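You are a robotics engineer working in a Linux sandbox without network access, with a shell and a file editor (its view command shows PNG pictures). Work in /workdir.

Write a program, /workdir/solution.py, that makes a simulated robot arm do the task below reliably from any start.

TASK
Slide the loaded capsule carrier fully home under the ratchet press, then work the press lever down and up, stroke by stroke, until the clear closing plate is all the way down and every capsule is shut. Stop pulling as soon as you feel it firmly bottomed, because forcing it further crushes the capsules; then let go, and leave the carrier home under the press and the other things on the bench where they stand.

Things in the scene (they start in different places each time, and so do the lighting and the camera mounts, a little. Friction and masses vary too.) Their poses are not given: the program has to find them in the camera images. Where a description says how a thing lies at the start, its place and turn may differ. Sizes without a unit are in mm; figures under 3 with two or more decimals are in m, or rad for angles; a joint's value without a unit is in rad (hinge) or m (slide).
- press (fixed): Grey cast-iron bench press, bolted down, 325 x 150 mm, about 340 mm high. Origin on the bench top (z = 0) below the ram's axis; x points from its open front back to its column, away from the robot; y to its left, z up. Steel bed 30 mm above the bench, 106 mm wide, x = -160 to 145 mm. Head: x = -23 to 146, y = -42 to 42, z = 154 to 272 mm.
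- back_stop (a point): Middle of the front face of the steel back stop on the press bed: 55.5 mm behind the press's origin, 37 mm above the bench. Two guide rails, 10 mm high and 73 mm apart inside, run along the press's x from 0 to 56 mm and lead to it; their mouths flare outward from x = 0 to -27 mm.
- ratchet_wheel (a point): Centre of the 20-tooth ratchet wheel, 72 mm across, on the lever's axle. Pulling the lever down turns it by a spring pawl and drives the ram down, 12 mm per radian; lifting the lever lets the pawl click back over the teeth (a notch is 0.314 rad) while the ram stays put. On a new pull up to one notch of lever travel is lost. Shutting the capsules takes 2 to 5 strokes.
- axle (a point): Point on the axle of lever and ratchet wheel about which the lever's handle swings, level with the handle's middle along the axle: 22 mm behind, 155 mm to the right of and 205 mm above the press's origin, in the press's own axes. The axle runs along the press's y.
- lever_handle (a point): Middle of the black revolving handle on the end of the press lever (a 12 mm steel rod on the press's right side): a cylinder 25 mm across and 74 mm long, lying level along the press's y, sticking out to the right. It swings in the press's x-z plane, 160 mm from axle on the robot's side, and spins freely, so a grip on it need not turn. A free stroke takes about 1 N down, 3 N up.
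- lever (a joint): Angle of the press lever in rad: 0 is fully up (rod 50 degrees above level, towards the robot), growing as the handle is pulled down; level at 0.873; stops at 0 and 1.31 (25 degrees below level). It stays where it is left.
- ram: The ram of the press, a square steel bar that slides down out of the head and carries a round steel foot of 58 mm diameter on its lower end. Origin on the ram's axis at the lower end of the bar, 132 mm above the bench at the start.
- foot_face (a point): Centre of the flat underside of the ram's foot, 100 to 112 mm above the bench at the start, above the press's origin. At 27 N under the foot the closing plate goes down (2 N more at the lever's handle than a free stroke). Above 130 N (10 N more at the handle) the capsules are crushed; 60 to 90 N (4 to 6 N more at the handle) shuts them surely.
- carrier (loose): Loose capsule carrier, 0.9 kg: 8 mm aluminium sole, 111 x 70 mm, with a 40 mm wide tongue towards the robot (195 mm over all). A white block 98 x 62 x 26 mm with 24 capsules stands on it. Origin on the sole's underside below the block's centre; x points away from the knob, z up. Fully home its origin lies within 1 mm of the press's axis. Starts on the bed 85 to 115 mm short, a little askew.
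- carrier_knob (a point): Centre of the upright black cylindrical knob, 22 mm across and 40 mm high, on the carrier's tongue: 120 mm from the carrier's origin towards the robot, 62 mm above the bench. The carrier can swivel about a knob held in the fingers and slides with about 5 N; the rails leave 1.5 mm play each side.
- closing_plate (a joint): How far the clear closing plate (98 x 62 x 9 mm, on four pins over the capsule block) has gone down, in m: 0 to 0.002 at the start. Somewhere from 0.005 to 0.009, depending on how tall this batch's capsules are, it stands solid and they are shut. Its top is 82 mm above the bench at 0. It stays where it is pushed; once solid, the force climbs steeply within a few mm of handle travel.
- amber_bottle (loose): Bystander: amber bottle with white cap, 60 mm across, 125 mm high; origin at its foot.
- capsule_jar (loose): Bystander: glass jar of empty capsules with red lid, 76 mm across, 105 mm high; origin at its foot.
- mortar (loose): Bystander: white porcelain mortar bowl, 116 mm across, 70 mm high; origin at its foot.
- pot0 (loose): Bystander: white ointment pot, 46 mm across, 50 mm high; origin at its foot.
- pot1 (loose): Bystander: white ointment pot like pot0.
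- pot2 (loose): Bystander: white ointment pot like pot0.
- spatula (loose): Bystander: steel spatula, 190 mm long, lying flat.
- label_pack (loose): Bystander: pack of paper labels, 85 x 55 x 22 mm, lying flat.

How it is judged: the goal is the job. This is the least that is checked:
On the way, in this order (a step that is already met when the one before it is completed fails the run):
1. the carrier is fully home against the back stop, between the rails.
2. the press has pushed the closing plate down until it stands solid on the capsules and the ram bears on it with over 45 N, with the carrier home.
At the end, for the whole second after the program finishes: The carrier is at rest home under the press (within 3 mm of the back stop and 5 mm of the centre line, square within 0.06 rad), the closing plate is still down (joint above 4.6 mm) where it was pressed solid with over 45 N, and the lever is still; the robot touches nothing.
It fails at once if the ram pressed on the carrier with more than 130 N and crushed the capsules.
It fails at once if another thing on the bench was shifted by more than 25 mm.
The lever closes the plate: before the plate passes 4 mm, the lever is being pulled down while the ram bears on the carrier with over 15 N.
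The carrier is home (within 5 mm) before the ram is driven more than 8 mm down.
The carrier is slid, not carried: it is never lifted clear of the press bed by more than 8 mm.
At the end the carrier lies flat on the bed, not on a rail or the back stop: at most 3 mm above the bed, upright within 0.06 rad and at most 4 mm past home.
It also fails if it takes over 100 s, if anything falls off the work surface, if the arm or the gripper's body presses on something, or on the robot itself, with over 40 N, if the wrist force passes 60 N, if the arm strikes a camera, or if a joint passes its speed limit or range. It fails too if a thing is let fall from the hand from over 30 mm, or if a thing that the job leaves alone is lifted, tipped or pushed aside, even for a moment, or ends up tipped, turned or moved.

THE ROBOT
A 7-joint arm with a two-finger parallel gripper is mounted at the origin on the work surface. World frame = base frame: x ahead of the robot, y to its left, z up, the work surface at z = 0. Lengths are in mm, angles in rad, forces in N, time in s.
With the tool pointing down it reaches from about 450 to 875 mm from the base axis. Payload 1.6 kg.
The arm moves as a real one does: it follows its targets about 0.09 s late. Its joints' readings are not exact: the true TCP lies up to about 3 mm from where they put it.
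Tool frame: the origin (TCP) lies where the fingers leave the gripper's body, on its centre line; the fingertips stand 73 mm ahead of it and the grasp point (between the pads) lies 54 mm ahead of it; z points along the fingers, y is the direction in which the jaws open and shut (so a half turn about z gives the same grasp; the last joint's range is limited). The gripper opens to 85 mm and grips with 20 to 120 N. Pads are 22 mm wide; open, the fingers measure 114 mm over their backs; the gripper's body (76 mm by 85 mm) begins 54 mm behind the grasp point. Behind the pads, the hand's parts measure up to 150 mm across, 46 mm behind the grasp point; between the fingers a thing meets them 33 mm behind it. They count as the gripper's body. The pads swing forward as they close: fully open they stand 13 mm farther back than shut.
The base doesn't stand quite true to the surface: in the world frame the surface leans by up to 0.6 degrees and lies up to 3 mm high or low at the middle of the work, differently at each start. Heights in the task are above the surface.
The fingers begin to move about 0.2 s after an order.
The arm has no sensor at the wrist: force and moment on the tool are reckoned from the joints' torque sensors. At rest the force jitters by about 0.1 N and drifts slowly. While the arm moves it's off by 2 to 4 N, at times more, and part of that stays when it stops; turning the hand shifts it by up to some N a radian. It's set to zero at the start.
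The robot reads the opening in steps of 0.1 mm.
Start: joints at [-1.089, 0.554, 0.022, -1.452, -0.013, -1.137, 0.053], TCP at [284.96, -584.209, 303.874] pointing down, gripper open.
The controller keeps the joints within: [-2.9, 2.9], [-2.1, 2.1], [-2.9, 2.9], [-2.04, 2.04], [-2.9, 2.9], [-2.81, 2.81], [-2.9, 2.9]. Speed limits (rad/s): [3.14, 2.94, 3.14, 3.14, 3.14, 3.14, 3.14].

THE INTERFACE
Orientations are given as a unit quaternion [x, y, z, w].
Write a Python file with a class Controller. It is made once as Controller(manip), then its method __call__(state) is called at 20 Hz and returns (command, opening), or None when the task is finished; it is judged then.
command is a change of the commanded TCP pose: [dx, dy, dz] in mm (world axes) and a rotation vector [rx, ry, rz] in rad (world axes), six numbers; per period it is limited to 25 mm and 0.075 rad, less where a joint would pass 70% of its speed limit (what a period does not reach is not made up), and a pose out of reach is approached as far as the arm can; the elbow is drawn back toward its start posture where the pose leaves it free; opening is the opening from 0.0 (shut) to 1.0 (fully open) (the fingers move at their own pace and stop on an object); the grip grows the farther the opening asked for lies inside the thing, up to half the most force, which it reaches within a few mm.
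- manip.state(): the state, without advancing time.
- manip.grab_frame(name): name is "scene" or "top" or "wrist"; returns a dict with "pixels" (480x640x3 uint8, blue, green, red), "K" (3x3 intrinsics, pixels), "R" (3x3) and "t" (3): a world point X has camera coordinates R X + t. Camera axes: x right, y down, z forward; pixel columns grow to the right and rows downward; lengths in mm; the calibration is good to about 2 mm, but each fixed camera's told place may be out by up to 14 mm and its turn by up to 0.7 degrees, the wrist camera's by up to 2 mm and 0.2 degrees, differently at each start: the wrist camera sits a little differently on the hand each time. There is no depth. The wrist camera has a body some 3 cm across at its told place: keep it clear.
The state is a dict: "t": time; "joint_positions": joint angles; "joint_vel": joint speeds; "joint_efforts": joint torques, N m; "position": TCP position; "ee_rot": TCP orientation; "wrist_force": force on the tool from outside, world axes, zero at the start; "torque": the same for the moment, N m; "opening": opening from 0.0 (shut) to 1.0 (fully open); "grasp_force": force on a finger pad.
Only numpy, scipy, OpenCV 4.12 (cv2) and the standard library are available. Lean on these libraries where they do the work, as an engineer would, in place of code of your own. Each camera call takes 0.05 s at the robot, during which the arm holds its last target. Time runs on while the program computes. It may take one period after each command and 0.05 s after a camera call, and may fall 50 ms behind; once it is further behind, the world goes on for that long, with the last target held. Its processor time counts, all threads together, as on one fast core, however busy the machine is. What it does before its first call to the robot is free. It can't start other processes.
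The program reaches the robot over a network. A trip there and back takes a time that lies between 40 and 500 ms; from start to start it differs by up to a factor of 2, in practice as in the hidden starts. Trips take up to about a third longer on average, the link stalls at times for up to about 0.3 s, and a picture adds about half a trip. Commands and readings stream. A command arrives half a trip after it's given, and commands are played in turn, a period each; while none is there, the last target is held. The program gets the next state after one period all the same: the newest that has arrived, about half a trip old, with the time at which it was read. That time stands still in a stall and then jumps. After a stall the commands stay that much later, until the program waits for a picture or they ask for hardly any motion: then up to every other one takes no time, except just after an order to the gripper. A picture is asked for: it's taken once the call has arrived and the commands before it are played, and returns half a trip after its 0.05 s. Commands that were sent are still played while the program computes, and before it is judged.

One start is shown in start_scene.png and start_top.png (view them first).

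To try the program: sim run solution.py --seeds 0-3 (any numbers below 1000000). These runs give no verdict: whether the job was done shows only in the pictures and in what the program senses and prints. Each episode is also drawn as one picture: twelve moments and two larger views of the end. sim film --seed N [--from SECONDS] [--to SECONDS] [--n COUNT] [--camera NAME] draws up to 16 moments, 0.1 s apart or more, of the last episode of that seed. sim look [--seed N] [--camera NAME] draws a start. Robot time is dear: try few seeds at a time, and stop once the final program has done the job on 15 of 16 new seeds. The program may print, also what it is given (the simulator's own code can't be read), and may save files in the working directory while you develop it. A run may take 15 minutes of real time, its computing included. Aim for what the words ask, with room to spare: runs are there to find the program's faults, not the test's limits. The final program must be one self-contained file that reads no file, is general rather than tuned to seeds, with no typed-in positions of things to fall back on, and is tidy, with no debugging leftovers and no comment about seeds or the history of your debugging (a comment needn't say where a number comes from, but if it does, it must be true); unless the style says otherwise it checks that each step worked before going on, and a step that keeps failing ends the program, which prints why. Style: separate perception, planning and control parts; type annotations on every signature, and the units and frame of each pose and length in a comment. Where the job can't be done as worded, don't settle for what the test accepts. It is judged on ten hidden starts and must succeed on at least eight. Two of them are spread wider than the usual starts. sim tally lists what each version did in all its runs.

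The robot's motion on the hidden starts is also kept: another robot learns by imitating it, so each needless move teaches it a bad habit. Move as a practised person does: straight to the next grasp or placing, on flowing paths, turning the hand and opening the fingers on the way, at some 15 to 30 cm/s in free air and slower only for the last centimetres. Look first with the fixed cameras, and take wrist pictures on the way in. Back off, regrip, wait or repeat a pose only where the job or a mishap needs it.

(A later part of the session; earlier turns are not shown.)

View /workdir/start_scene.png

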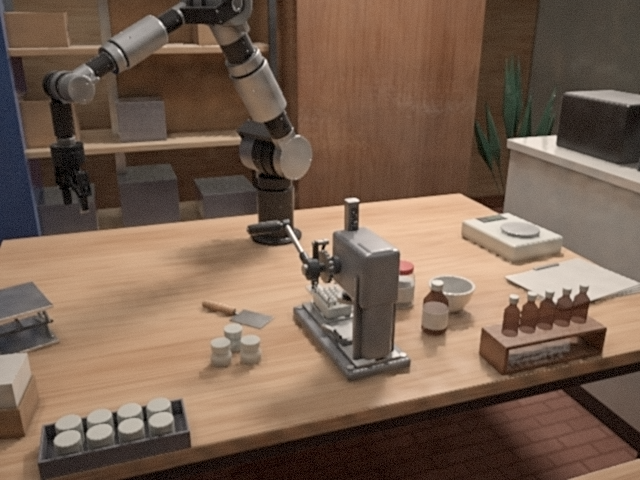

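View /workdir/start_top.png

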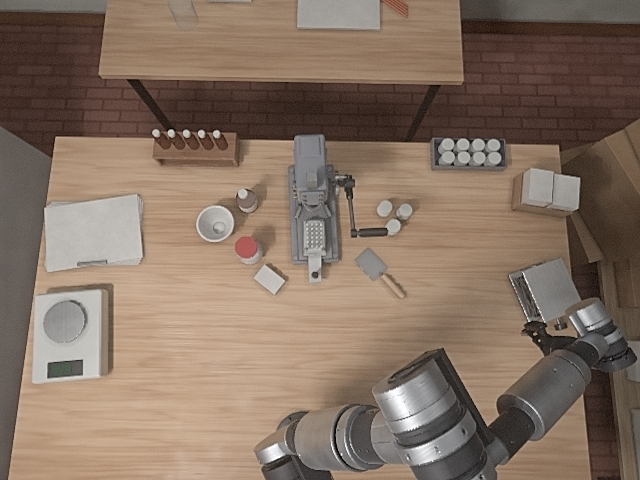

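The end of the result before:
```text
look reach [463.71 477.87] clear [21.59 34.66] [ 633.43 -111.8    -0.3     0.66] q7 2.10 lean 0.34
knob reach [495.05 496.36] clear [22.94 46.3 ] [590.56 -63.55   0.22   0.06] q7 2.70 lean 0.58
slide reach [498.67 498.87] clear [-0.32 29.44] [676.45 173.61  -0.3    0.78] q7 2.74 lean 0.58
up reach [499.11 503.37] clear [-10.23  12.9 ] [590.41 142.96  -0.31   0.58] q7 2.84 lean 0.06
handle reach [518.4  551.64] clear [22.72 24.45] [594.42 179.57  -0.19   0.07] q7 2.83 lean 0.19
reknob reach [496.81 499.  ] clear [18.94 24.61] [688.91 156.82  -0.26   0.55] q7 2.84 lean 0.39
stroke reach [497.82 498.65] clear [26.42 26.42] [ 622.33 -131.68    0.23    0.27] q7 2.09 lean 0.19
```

```bash
cd /workdir && cat -n solution.py | sed -n 1,480p
```

```bash
cd /workdir && cat -n solution.py | sed -n 481,1000p
```

```bash
cd /workdir && cat geo.py; echo ------; cat part_dev.py; echo -----; cat rep.py; ls
```

```text
     1	"""Slide the capsule carrier home under the ratchet press and shut the capsules with the lever.
     2	
     3	The press and the carrier are found by fitting their outlines to the overhead and wrist pictures.
     4	The lever is worked by feel: briskly while the closing plate cannot be solid yet, then slowly
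     5	until the load on the handle has risen by as much as shuts the capsules.
     6	
     7	Units are mm, rad, N and s throughout.  Frames:
     8	  world    the robot's base: x ahead, y left, z up.
     9	  press    on the bench below the ram: x towards the column, y left, z up.
    10	  carrier  on the bench below the carrier's knob: x from the knob to the block, y left, z up.
    11	"""
    12	from __future__ import annotations
    13	
    14	from collections import deque
    15	from dataclasses import dataclass, field, replace
    16	from typing import Any, Callable, Generator, Iterable, Optional, Sequence, TypeVar
    17	
    18	import cv2
    19	import numpy as np
    20	from scipy.interpolate import BSpline
    21	from scipy.ndimage import gaussian_filter1d
    22	from scipy.optimize import brentq, least_squares
    23	from scipy.spatial.transform import Rotation
    24	
    25	Array = np.ndarray
    26	
    27	
    28	class StepFailed(Exception):
    29	    """A step of the job did not work; the message says why."""
    30	
    31	
    32	# ======================================================================================
    33	# The press and the carrier
    34	# ======================================================================================
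    35	
    36	def box(x: tuple[float, float], y: tuple[float, float], z: tuple[float, float]) -> Array:
    37	    """Corners (mm) of the box spanning the given ranges (mm), in the frame of those ranges."""
    38	    return np.array([[a, b, c] for a in x for b in y for c in z], float)
    39	
    40	
    41	def cylinder(start: Array, end: Array, radius: float) -> Array:
    42	    """Points (mm) on the rims of a cylinder of a radius (mm), in the frame of its end points (mm)."""
    43	    across = np.linalg.svd(np.atleast_2d(end - start))[2][1:]
    44	    turn = np.linspace(0.0, 2 * np.pi, 20, endpoint=False)
    45	    rim = radius * np.column_stack([np.cos(turn), np.sin(turn)]) @ across
    46	    return np.vstack([start + rim, end + rim])
    47	
    48	
    49	# Press frame, mm.  The base's sides mirror the bench, so only its rounded top shows as grey.
    50	BASE = np.vstack([box((-169.4, 154.4), (-74.4, 74.4), (14, 17)), box((-166, 151), (-71, 71), (21, 21))])
    51	HEAD = box((-21, 144), (-41, 41), (154, 271))
    52	COLUMN = box((75, 146), (-50, 50), (20, 200))
    53	RATCHET = box((-16, 60), (-125, -42), (167, 270))
    54	AXLE = np.array([22.0, -155.0, 205.0])
    55	KNOB_HOME = np.array([-120.0, 0.0, 0.0])    # the carrier frame's origin when the carrier is home
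    56	CARRIER_SHORT = 100.0       # mm, middle of the range by which the carrier starts short of home
    57	
    58	LEVER_RADIUS = 160.0        # mm from the axle to the handle
    59	LEVER_LEVEL = 0.873         # rad, lever angle at which the rod is level
    60	LEVER_STOP = 1.31           # rad, lever angle at the lower stop
    61	NOTCH = np.pi / 10          # rad of lever angle per ratchet tooth
    62	HANDLE_WIDTH = 25.0         # mm
    63	GEARING = LEVER_RADIUS / 12.0   # mm of handle travel per mm of ram travel
    64	
    65	# Travel of the handle along its arc while it drives the ram, mm.
    66	TRAVEL_TO_PLATE = (100.0 - 82.0) * GEARING      # the least before the foot meets the plate
    67	TRAVEL_TO_SOLID = (100.0 - 77.0) * GEARING      # the least before the plate stands solid
    68	TRAVEL_ON_PLATE = (5.0 - 2.0) * GEARING         # the least from the one to the other
    69	TRAVEL_MOST = (112.0 - 73.0) * GEARING + NOTCH * LEVER_RADIUS   # the most, with the first notch lost
    70	
    71	# Carrier frame, mm.
    72	KNOB_WIDTH = 22.0
    73	KNOB_TOP = np.array([0.0, 0.0, 77.0])       # middle of the dark disc that the knob shows from above
    74	KNOB_DISC = cylinder(KNOB_TOP - [0.0, 0.0, 1.0], KNOB_TOP + [0.0, 0.0, 1.0], 10.3)
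    75	TONGUE = box((-19.5, 64.5), (-20, 20), (37, 42))
    76	
    77	
    78	@dataclass(frozen=True)
    79	class Frame:
    80	    """An upright frame standing on the bench."""
    81	    origin: Array   # mm, world
    82	    yaw: float      # rad about the world's z
    83	
    84	    @staticmethod
    85	    def of(values: Array) -> Frame:
    86	        """The frame given by x, y, z (mm, world) and yaw (rad)."""
    87	        return Frame(np.array(values[:3], float), float(values[3]))
    88	
    89	    @property
    90	    def values(self) -> Array:
    91	        """x, y, z (mm, world) and yaw (rad)."""
    92	        return np.r_[self.origin, self.yaw]
    93	
    94	    @property
    95	    def axes(self) -> Array:
    96	        """Matrix whose columns are the frame's axes in the world."""
    97	        c, s = np.cos(self.yaw), np.sin(self.yaw)
    98	        return np.array([[c, -s, 0.0], [s, c, 0.0], [0.0, 0.0, 1.0]])
    99	
   100	    def to_world(self, points: Array | Sequence[float]) -> Array:
   101	        """Points of this frame (mm) in the world (mm)."""
   102	        return np.asarray(points) @ self.axes.T + self.origin
   103	
   104	    def from_world(self, points: Array) -> Array:
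   105	        """Points of the world (mm) in this frame (mm)."""
   106	        return (points - self.origin) @ self.axes
   107	
   108	
   109	def lever_outward(angle: float) -> Array:
   110	    """Unit vector (press frame) from the axle to the handle at a lever angle (rad)."""
   111	    return np.array([-np.cos(LEVER_LEVEL - angle), 0.0, np.sin(LEVER_LEVEL - angle)])
   112	
   113	
   114	def handle_centre(angle: float) -> Array:
   115	    """Middle of the handle (mm, press frame) at a lever angle (rad)."""
   116	    return AXLE + LEVER_RADIUS * lever_outward(angle)
   117	
   118	
   119	def lever_parts(angle: float) -> tuple[Array, Array, Array]:
   120	    """Handle, eye and bare part of the rod (mm, press frame) at a lever angle (rad)."""
   121	    left, middle = np.array([0.0, 1.0, 0.0]), handle_centre(angle)
   122	    handle = np.vstack([cylinder(middle - 18 * left, middle + 18 * left, HANDLE_WIDTH / 2),
   123	                        cylinder(middle - 36 * left, middle + 36 * left, 10.8)])
   124	    eye = middle + 50 * left
   125	    return (handle, cylinder(eye - 8 * left, eye + 8 * left, 12.0),
   126	            cylinder(eye - 112 * lever_outward(angle), eye, 6.0))
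   127	
   128	
   129	# ======================================================================================
   130	# Perception: sight
   131	# ======================================================================================
   132	
   133	# px, the part of the wrist picture that the open fingers may hide.
   134	FINGERS = np.array([[0, 366], [118, 300], [172, 300], [174, 372], [140, 420], [312, 420], [366, 390],
   135	                    [364, 300], [415, 300], [470, 372], [545, 374], [620, 479], [0, 479]], np.int32)
   136	
   137	
   138	class View:
   139	    """One picture with its calibration and the cues in which the parts stand out darker."""
   140	
   141	    def __init__(self, frame: dict[str, Array], hidden: Optional[Array] = None) -> None:
   142	        self.rotation = np.asarray(frame["R"])      # world to camera
   143	        self.shift = np.asarray(frame["t"])         # mm, world to camera
   144	        self.intrinsics = np.asarray(frame["K"])    # px
   145	        blue, green, red = cv2.split(cv2.GaussianBlur(frame["pixels"].astype(np.float32), (0, 0), 0.8))
   146	        total = blue + green + red + 30
   147	        self.warmth = (red - blue) / total          # grey metal against the wooden bench
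   148	        self.redness = (2 * red - blue) / 1000      # dark lever against bench and pots
   149	        self.lightness = np.log(total) / 10         # black knob against aluminium
   150	        self.hidden = np.zeros(total.shape, np.uint8)
   151	        if hidden is not None:
   152	            cv2.fillPoly(self.hidden, [hidden], 1)
   153	
   154	    def project(self, points: Array) -> Array:
   155	        """Pixels of world points (mm)."""
   156	        rays = (points @ self.rotation.T + self.shift) @ self.intrinsics.T
   157	        return rays[:, :2] / np.maximum(rays[:, 2:], 20.0)
   158	
   159	    def on_level(self, pixel: Array, height: float) -> Array:
   160	        """The point (mm, world) seen at a pixel, given its height (mm, world)."""
   161	        centre = -self.rotation.T @ self.shift
   162	        ray = self.rotation.T @ np.linalg.solve(self.intrinsics, np.r_[pixel, 1.0])
   163	        return centre + ray * (height - centre[2]) / ray[2]
   164	
   165	    def silhouette(self, parts: Iterable[Array], margin: int = 0) -> Array:
   166	        """Mask of convex parts (mm, world), grown by a margin (px)."""
   167	        mask = np.zeros_like(self.hidden)
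   168	        for part in parts:
   169	            hull = cv2.convexHull(np.round(self.project(part) * 8).astype(np.int32))
   170	            cv2.fillConvexPoly(mask, hull, 1, shift=3)
   171	        return cv2.dilate(mask, np.ones((2 * margin + 1,) * 2, np.uint8))
   172	
   173	    def darkest_match(self, cue: Array, parts: Sequence[Array], origin: Array, region: Array,
   174	                      margin: int) -> tuple[float, Array]:
   175	        """Slide the parts' silhouette to where it is darkest against a margin (px) around it.
   176	
   177	        Parts, their origin and the region to which that is confined are in mm, world.
   178	        Returns the contrast there and the origin's place (mm, world).
   179	        """
   180	        inside = self.silhouette(parts).astype(np.float32)
   181	        surround = self.silhouette(parts, margin)
   182	        left, top, width, height = cv2.boundingRect(surround)
   183	        column, row = np.round(self.project(origin[None])[0] - [left, top]).astype(int)
   184	        if not (0 <= column < width and 0 <= row < height):
   185	            raise StepFailed("what is looked for lies outside the picture")
   186	        ring = surround - inside
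   187	        kernel = (ring / ring.sum() - inside / inside.sum())[top:top + height, left:left + width]
   188	        contrast = cv2.filter2D(cue, -1, kernel, anchor=(int(column), int(row)))
   189	        _, peak, _, pixel = cv2.minMaxLoc(contrast, self.silhouette([region]) & (1 - self.hidden))
   190	        return peak, self.on_level(np.array(pixel), origin[2])
   191	
   192	
   193	@dataclass
   194	class Outline:
   195	    """A convex part whose outline is looked for in a picture."""
   196	    shape: Callable[[Array], Array]                 # fitted values -> the part's points (mm, world)
   197	    cue: Array                                      # image in which the part is darker than its ground
   198	    clutter: Callable[[Array], Sequence[Array]]     # fitted values -> parts (mm, world) that spoil it
   199	
   200	
   201	@dataclass
   202	class EdgeMatches:
   203	    """Points along a part's outline, each paired with the strongest edge near it in the picture."""
   204	    shape: Callable[[Array], Array]     # as in Outline
   205	    mix: Array                          # each point as a weighting of the part's points
   206	    normals: Array                      # outward, in the picture
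   207	    edges: Array                        # px
   208	    sought: int                         # points looked for, with or without success
   209	
   210	    def misfit(self, view: View, values: Array) -> Array:
   211	        """Distance (px) of each outline point from its edge."""
   212	        return np.sum((view.project(self.mix @ self.shape(values)) - self.edges) * self.normals, axis=1)
   213	
   214	
   215	def sample_hull(pixels: Array) -> tuple[Array, Array]:
   216	    """Points every few px round the convex hull of pixels: as weightings of them, and outward normals."""
   217	    hull = cv2.convexHull(pixels.astype(np.float32), returnPoints=False).ravel()
   218	    mix, normals = [], []
   219	    for first, second in zip(hull, np.roll(hull, -1)):
   220	        along = pixels[second] - pixels[first]
   221	        length = np.linalg.norm(along) + 1e-9
   222	        count = int(np.clip(np.ceil(length / 3), 1, 150))
   223	        share = (np.arange(count) + 0.5) / count
   224	        weights = np.zeros((count, len(pixels)))
   225	        weights[:, first], weights[:, second] = 1 - share, share
   226	        mix.append(weights)
   227	        normals.append(np.tile([along[1] / length, -along[0] / length], (count, 1)))
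   228	    return np.vstack(mix), np.vstack(normals)
   229	
   230	
   231	def match_edges(view: View, outline: Outline, values: Array, reach: int) -> EdgeMatches:
   232	    """Search across a part's predicted outline, up to `reach` px each way, for its true edge."""
   233	    corners = outline.shape(values)
   234	    mix, normals = sample_hull(view.project(corners))
   235	    points = view.project(mix @ corners)
   236	    offsets = np.arange(-reach - 1, reach + 1.25, 0.25)     # px
   237	    lines = (points[:, None] + offsets[None, :, None] * normals[:, None]).astype(np.float32)
   238	    profile = cv2.remap(outline.cue, lines, None, cv2.INTER_LINEAR, borderMode=cv2.BORDER_REPLICATE)
   239	    spoilt = view.silhouette(outline.clutter(values), margin=3) | view.hidden
   240	    blocked = cv2.remap(spoilt, lines, None, cv2.INTER_NEAREST, borderValue=1) > 0
   241	    rise = np.where(blocked, 0.0, gaussian_filter1d(profile, 3.0, axis=1, order=1) * 4)[:, 4:-4]   # per px
   242	    clear = ~blocked[:, len(offsets) // 2]
   243	    found = clear & (rise.max(axis=1) > 0.008)
   244	    edges = points + offsets[4:-4][rise.argmax(axis=1), None] * normals
   245	    return EdgeMatches(outline.shape, mix[found], normals[found], edges[found], int(clear.sum()))
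   246	
   247	
   248	def fit_outlines(view: View, outlines: Sequence[Outline], guess: Array, spread: Sequence[float],
   249	                 reaches: Sequence[int], what: str) -> Array:
   250	    """Values (mm, rad) that lay the outlines on the picture's edges.
   251	
   252	    `spread` is how far each value may lie from its guess, `reaches` the shrinking search range (px).
   253	    """
   254	    def residuals(trial: Array, matches: Sequence[EdgeMatches], softness: float) -> Array:
   255	        misfit = np.concatenate([m.misfit(view, trial) for m in matches]) / softness
   256	        return np.r_[0.3 * np.sign(misfit) * np.sqrt(np.log1p(misfit ** 2)), (trial - guess) / spread]
   257	
   258	    values, matches = guess, []
   259	    for reach in reaches:
   260	        matches = [match_edges(view, outline, values, reach) for outline in outlines]
   261	        values = least_squares(residuals, values, x_scale=spread, max_nfev=12, ftol=1e-4,
   262	                               args=(matches, max(1.0, reach / 6))).x
   263	    agreeing = sum(int(np.sum(np.abs(m.misfit(view, values)) < 2.0)) for m in matches)
   264	    if agreeing < max(10, 0.45 * sum(m.sought for m in matches)):
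   265	        raise StepFailed(f"the {what} could not be made out in the picture")
   266	    return values
   267	
   268	
   269	def outline_of(part: Array, cue: Array, *clutter: Array) -> Outline:
   270	    """Outline of a part amid clutter (both mm, in the frame whose values are being fitted)."""
   271	    return Outline(lambda values: Frame.of(values).to_world(part), cue,
   272	                   lambda values: [Frame.of(values).to_world(other) for other in clutter])
   273	
   274	
   275	def search_press(view: View) -> Frame:
   276	    """Rough place of the press: the best match of its grey silhouette within the arm's reach."""
   277	    region = box((450, 950), (-400, 400), (0, 0))   # mm, world
   278	    middle = region.mean(axis=0)
   279	    bench = np.median(view.warmth[view.silhouette([region]) > 0])
   280	    warm = (view.warmth > bench / 2).astype(np.float32)
   281	    candidates = []
   282	    for yaw in np.linspace(-0.6, 0.6, 9):
   283	        parts = [Frame(middle, yaw).to_world(part) for part in (BASE, HEAD, COLUMN)]
   284	        contrast, origin = view.darkest_match(warm, parts, middle, region, margin=8)
   285	        candidates.append((contrast, Frame(origin, yaw)))
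   286	    return max(candidates, key=lambda candidate: candidate[0])[1]
   287	
   288	
   289	def survey(view: View) -> tuple[Frame, float]:
   290	    """The press and the lever's angle (rad), as the overhead camera sees them."""
   291	    outlines = [outline_of(BASE, view.warmth, HEAD, COLUMN, RATCHET),
   292	                outline_of(HEAD, view.warmth, BASE, RATCHET)]
   293	    press = Frame.of(fit_outlines(view, outlines, search_press(view).values, (40, 40, 0.1, 0.2),
   294	                                  (10, 5, 3), "press"))
   295	
   296	    def contrast(angle: float) -> float:
   297	        handle = [press.to_world(lever_parts(angle)[0])]
   298	        inside = view.silhouette(handle)
   299	        ring = view.silhouette(handle, margin=3) - inside
   300	        return cv2.mean(view.redness, ring)[0] - cv2.mean(view.redness, inside)[0]
   301	
   302	    return press, float(max(np.arange(0.0, LEVER_LEVEL, 0.025), key=contrast))
   303	
   304	
   305	def locate_press(view: View, guess: Frame, lever_angle: float) -> Frame:
   306	    """The press, from the outline of its base in a wrist picture; the lever's angle is in rad."""
   307	    tongue = box((-260, -160), (-38, 38), (30, 38))     # mm, press frame: wherever it may lie
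   308	    base = outline_of(BASE, view.warmth, HEAD, COLUMN, RATCHET, tongue, *lever_parts(lever_angle))
   309	    return Frame.of(fit_outlines(view, [base], guess.values, (25, 25, 2, 0.05), (36, 16, 6, 3), "press"))
   310	
   311	
   312	def locate_tongue(view: View, press: Frame) -> Frame:
   313	    """The carrier, from the part of its tongue that overhangs the press, in a wrist picture."""
   314	    tongue = replace(outline_of(TONGUE, view.warmth), clutter=lambda _: [press.to_world(BASE)])
   315	    guess = np.r_[press.to_world(KNOB_HOME - [CARRIER_SHORT, 0.0, 0.0]), press.yaw]
   316	    return Frame.of(fit_outlines(view, [tongue], guess, (30, 30, 0.01, 0.15), (32, 14, 6, 3), "carrier"))
   317	
   318	
   319	def locate_knob(view: View, press: Frame, short: float) -> Frame:
   320	    """The carrier, from its knob in a wrist picture, when it is at most `short` mm from home."""
   321	    lane = press.to_world(KNOB_HOME + KNOB_TOP + box((-short, 8), (-12, 12), (0, 0)))   # mm, world
   322	    middle = lane.mean(axis=0)
   323	    _, top = view.darkest_match(view.lightness, [middle - KNOB_TOP + KNOB_DISC], middle, lane, margin=3)
   324	    return Frame.of(fit_outlines(view, [outline_of(KNOB_DISC, view.lightness)], np.r_[top - KNOB_TOP, press.yaw],
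   325	                                 (5, 5, 0.01, 0.01), (3, 2), "knob"))
   326	
   327	
   328	def locate_carrier(view: View, press: Frame, seated: bool) -> Frame:
   329	    """The carrier in a wrist picture; `seated` tells whether it was felt to meet the back stop."""
   330	    if seated:
   331	        return locate_knob(view, press, 20.0)
   332	    try:
   333	        return locate_tongue(view, press)
   334	    except StepFailed:
   335	        return locate_knob(view, press, 70.0)
   336	
   337	
   338	def locate_lever(view: View, press: Frame, guess: float) -> tuple[Array, float]:
   339	    """The handle's middle (mm, world) and the lever's angle (rad) from a close wrist picture."""
   340	    def part(index: int) -> Callable[[Array], Array]:
   341	        return lambda values: Frame(values[:3], press.yaw).to_world(lever_parts(values[3])[index])
   342	
   343	    handle, eye, rod = part(0), part(1), part(2)
   344	    body = [press.to_world(piece) for piece in (BASE, HEAD, RATCHET)]
   345	    outlines = [Outline(handle, view.redness, lambda values: [eye(values), *body]),
   346	                Outline(eye, view.redness, lambda values: [handle(values), rod(values), *body]),
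   347	                Outline(rod, view.redness, lambda values: [eye(values), *body])]
   348	    values = fit_outlines(view, outlines, np.r_[press.origin, guess], (2, 2, 2, 0.15), (36, 16, 6, 3), "lever")
   349	    return Frame(values[:3], press.yaw).to_world(handle_centre(values[3])), float(values[3])
   350	
   351	
   352	# ======================================================================================
   353	# Perception: feel
   354	# ======================================================================================
   355	
   356	PLATE_LOAD = 2.0            # N more at the handle while the plate goes down
   357	SOLID_STIFFNESS = 1.2       # N per mm of handle travel once the plate is solid
   358	
   359	
   360	class Arc:
   361	    """The circle on which the gripped handle carries the hand, refined from where the hand has been."""
   362	
   363	    def __init__(self, press: Frame, grip: Array, angle: float) -> None:
   364	        """`grip` is the grasp point (mm, world) with the lever at about `angle` (rad)."""
   365	        self.press = press
   366	        self.seen_centre = press.from_world(grip) - LEVER_RADIUS * lever_outward(angle)     # mm, press frame
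   367	        self.centre = self.seen_centre.copy()                                               # mm, press frame
   368	        self.trace = press.from_world(grip)[None, ::2]                                      # mm, press x and z
   369	
   370	    def learn(self, point: Array) -> None:
   371	        """Take in a reading of the grasp point (mm, world)."""
   372	        def residuals(centre: Array) -> Array:
   373	            return np.r_[(np.linalg.norm(self.trace - centre, axis=1) - LEVER_RADIUS) / 0.3,
   374	                         (centre - self.seen_centre[::2]) / 4.0]
   375	
   376	        local = self.press.from_world(point)[::2]
   377	        if np.linalg.norm(local - self.trace[-1]) > 2.0:
   378	            self.trace = np.vstack([self.trace, local])
   379	            self.centre[::2] = least_squares(residuals, self.centre[::2], method="lm").x
   380	
   381	    def polar(self, point: Array) -> tuple[float, float]:
   382	        """Lever angle (rad) and distance from the axle (mm) of a point (mm, world)."""
   383	        x, _, z = self.press.from_world(point) - self.centre
   384	        return LEVER_LEVEL - float(np.arctan2(z, -x)), float(np.hypot(x, z))
   385	
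   386	    def point(self, angle: float, radius: float) -> Array:
   387	        """The point (mm, world) at a lever angle (rad) and a distance from the axle (mm)."""
   388	        return self.press.to_world(self.centre + radius * lever_outward(angle))
   389	
   390	    def outward(self, angle: float) -> Array:
   391	        """Unit vector (world) from the axle to the handle at a lever angle (rad)."""
   392	        return self.press.axes @ lever_outward(angle)
   393	
   394	
   395	class PlateFeel:
   396	    """What the load on the handle tells of the closing plate.
   397	
   398	    Travel is the handle's way along its arc (mm) since the first pull began, less the ways back.
   399	    The force reading's error changes with the way covered, not with time, so loads are averaged over travel.
   400	    """
   401	    SPACING = 0.5       # mm of travel between the loads in `extra`
   402	    DOUBT = 10.0        # N mm of low load that it takes to rule out that the plate was going down
   403	    PROOF = 25.0        # N mm of high load after which that is never ruled out again
   404	
   405	    def __init__(self) -> None:
   406	        self.samples: list[tuple[float, float, float]] = []     # travel (mm), lever angle (rad), load (N)
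   407	        self.deepest = 0.0              # mm, the most travel read so far
   408	        self.clear = TRAVEL_TO_SOLID    # mm of travel up to which the plate is sure not to be solid
   409	        self.on_plate = False           # whether the plate has surely been felt going down
   410	        self.rise = 0.0                 # N by which the latest load exceeds that of the moving plate
   411	
   412	    def add(self, travel: float, angle: float, load: float) -> None:
   413	        """Take in the load (N) read while pulling, with its travel (mm) and lever angle (rad)."""
   414	        if travel < self.deepest + 0.05:
   415	            return
   416	        self.deepest = travel
   417	        self.samples.append((travel, angle, load))
   418	        if travel < TRAVEL_TO_PLATE:
   419	            return
   420	        way, extra = self.extra()
   421	        if not self.on_plate:
   422	            possible = way >= TRAVEL_TO_PLATE - self.SPACING
   423	            # This running sum falls while the ram is free and climbs once it pushes the plate.
   424	            evidence = np.cumsum(extra[possible] - 0.4 * PLATE_LOAD) * self.SPACING
   425	            first_touch = way[possible][evidence < evidence.min() + self.DOUBT][0]
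   426	            self.clear = max(TRAVEL_TO_SOLID, first_touch + TRAVEL_ON_PLATE)
   427	            self.on_plate = evidence[-1] > evidence.min() + self.PROOF
   428	        back = travel - way     # mm
   429	        moving_plate = max(extra[(back > 4.0) & (back < 20.0)].mean(), 0.85 * PLATE_LOAD)
   430	        self.rise = float(extra[back < 0.7].mean() - moving_plate)
   431	
   432	    def extra(self) -> tuple[Array, Array]:
   433	        """Evenly spaced travels (mm) up to the deepest, and the load at each beyond a free stroke's (N)."""
   434	        travels, angles, loads = np.array(self.samples).T
   435	        way = np.arange(self.deepest, 8.0, -self.SPACING)[::-1]
   436	        angle, load = np.interp(way, travels, angles), np.interp(way, travels, loads)
   437	        free = way < TRAVEL_TO_PLATE
   438	        return way, load - np.polyval(np.polyfit(angle[free], load[free], 1), angle)
   439	
   440	
   441	# ======================================================================================
   442	# Planning
   443	# ======================================================================================
   444	
   445	PERIOD = 0.05               # s between commands
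   446	GRASP_AHEAD = 54.0          # mm from the TCP to the grasp point
   447	FULL_OPENING = 85.0         # mm between the pads
   448	WRIST_BEHIND = 290.0        # mm from the grasp point back to the centre of the wrist
   449	SHOULDER = np.array([0.0, 0.0, 281.0])      # mm, world
   450	FOLDED_REACH = 499.0        # mm from shoulder to wrist with the elbow just short of its limit
   451	
   452	AIR_SPEED = 290.0           # mm/s
   453	NEAR_SPEED = 70.0           # mm/s, over the last centimetres before a grasp
   454	TURN_SPEED = 1.1            # rad/s
   455	ACCELERATION = 700.0        # mm/s^2
   456	STROKE_ACCELERATION = 450.0     # mm/s^2, of the lever's handle
   457	SLIDE_SPEED = 110.0         # mm/s
   458	SEAT_SPEED = 12.0           # mm/s, onto the back stop
   459	SEAT_BEFORE = 5.0           # mm short of home from which the back stop may be met
   460	SEAT_BEYOND = 12.0          # mm past home by which it must have been felt
   461	
   462	PINCH_HEIGHT = 71.0         # mm above the bench: a short pinch lets the hand tilt without tipping the carrier
   463	PINCH_AHEAD = 10.0          # mm from the grasp point to the middle of that pinch
   464	CAMERA_ASTERN = -2.5        # rad of yaw from straight outward: keeps the camera away from the press's head
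   465	
   466	
   467	@dataclass(frozen=True)
   468	class Pose:
   469	    """A pose of the hand, which points down but for its lean."""
   470	    point: Array    # mm, world: the grasp point
   471	    yaw: float      # rad, world: heading of the tool's x, the side on which the camera sits
   472	    lean: Array = field(default_factory=lambda: np.zeros(2))    # rad, world x and y of a rotation vector
   473	
   474	    @staticmethod
   475	    def of(values: Array) -> Pose:
   476	        """The pose given by point (mm, world), yaw and lean (rad)."""
   477	        return Pose(values[:3], float(values[3]), values[4:6])
   478	
   479	    @property
   480	    def values(self) -> Array:
```

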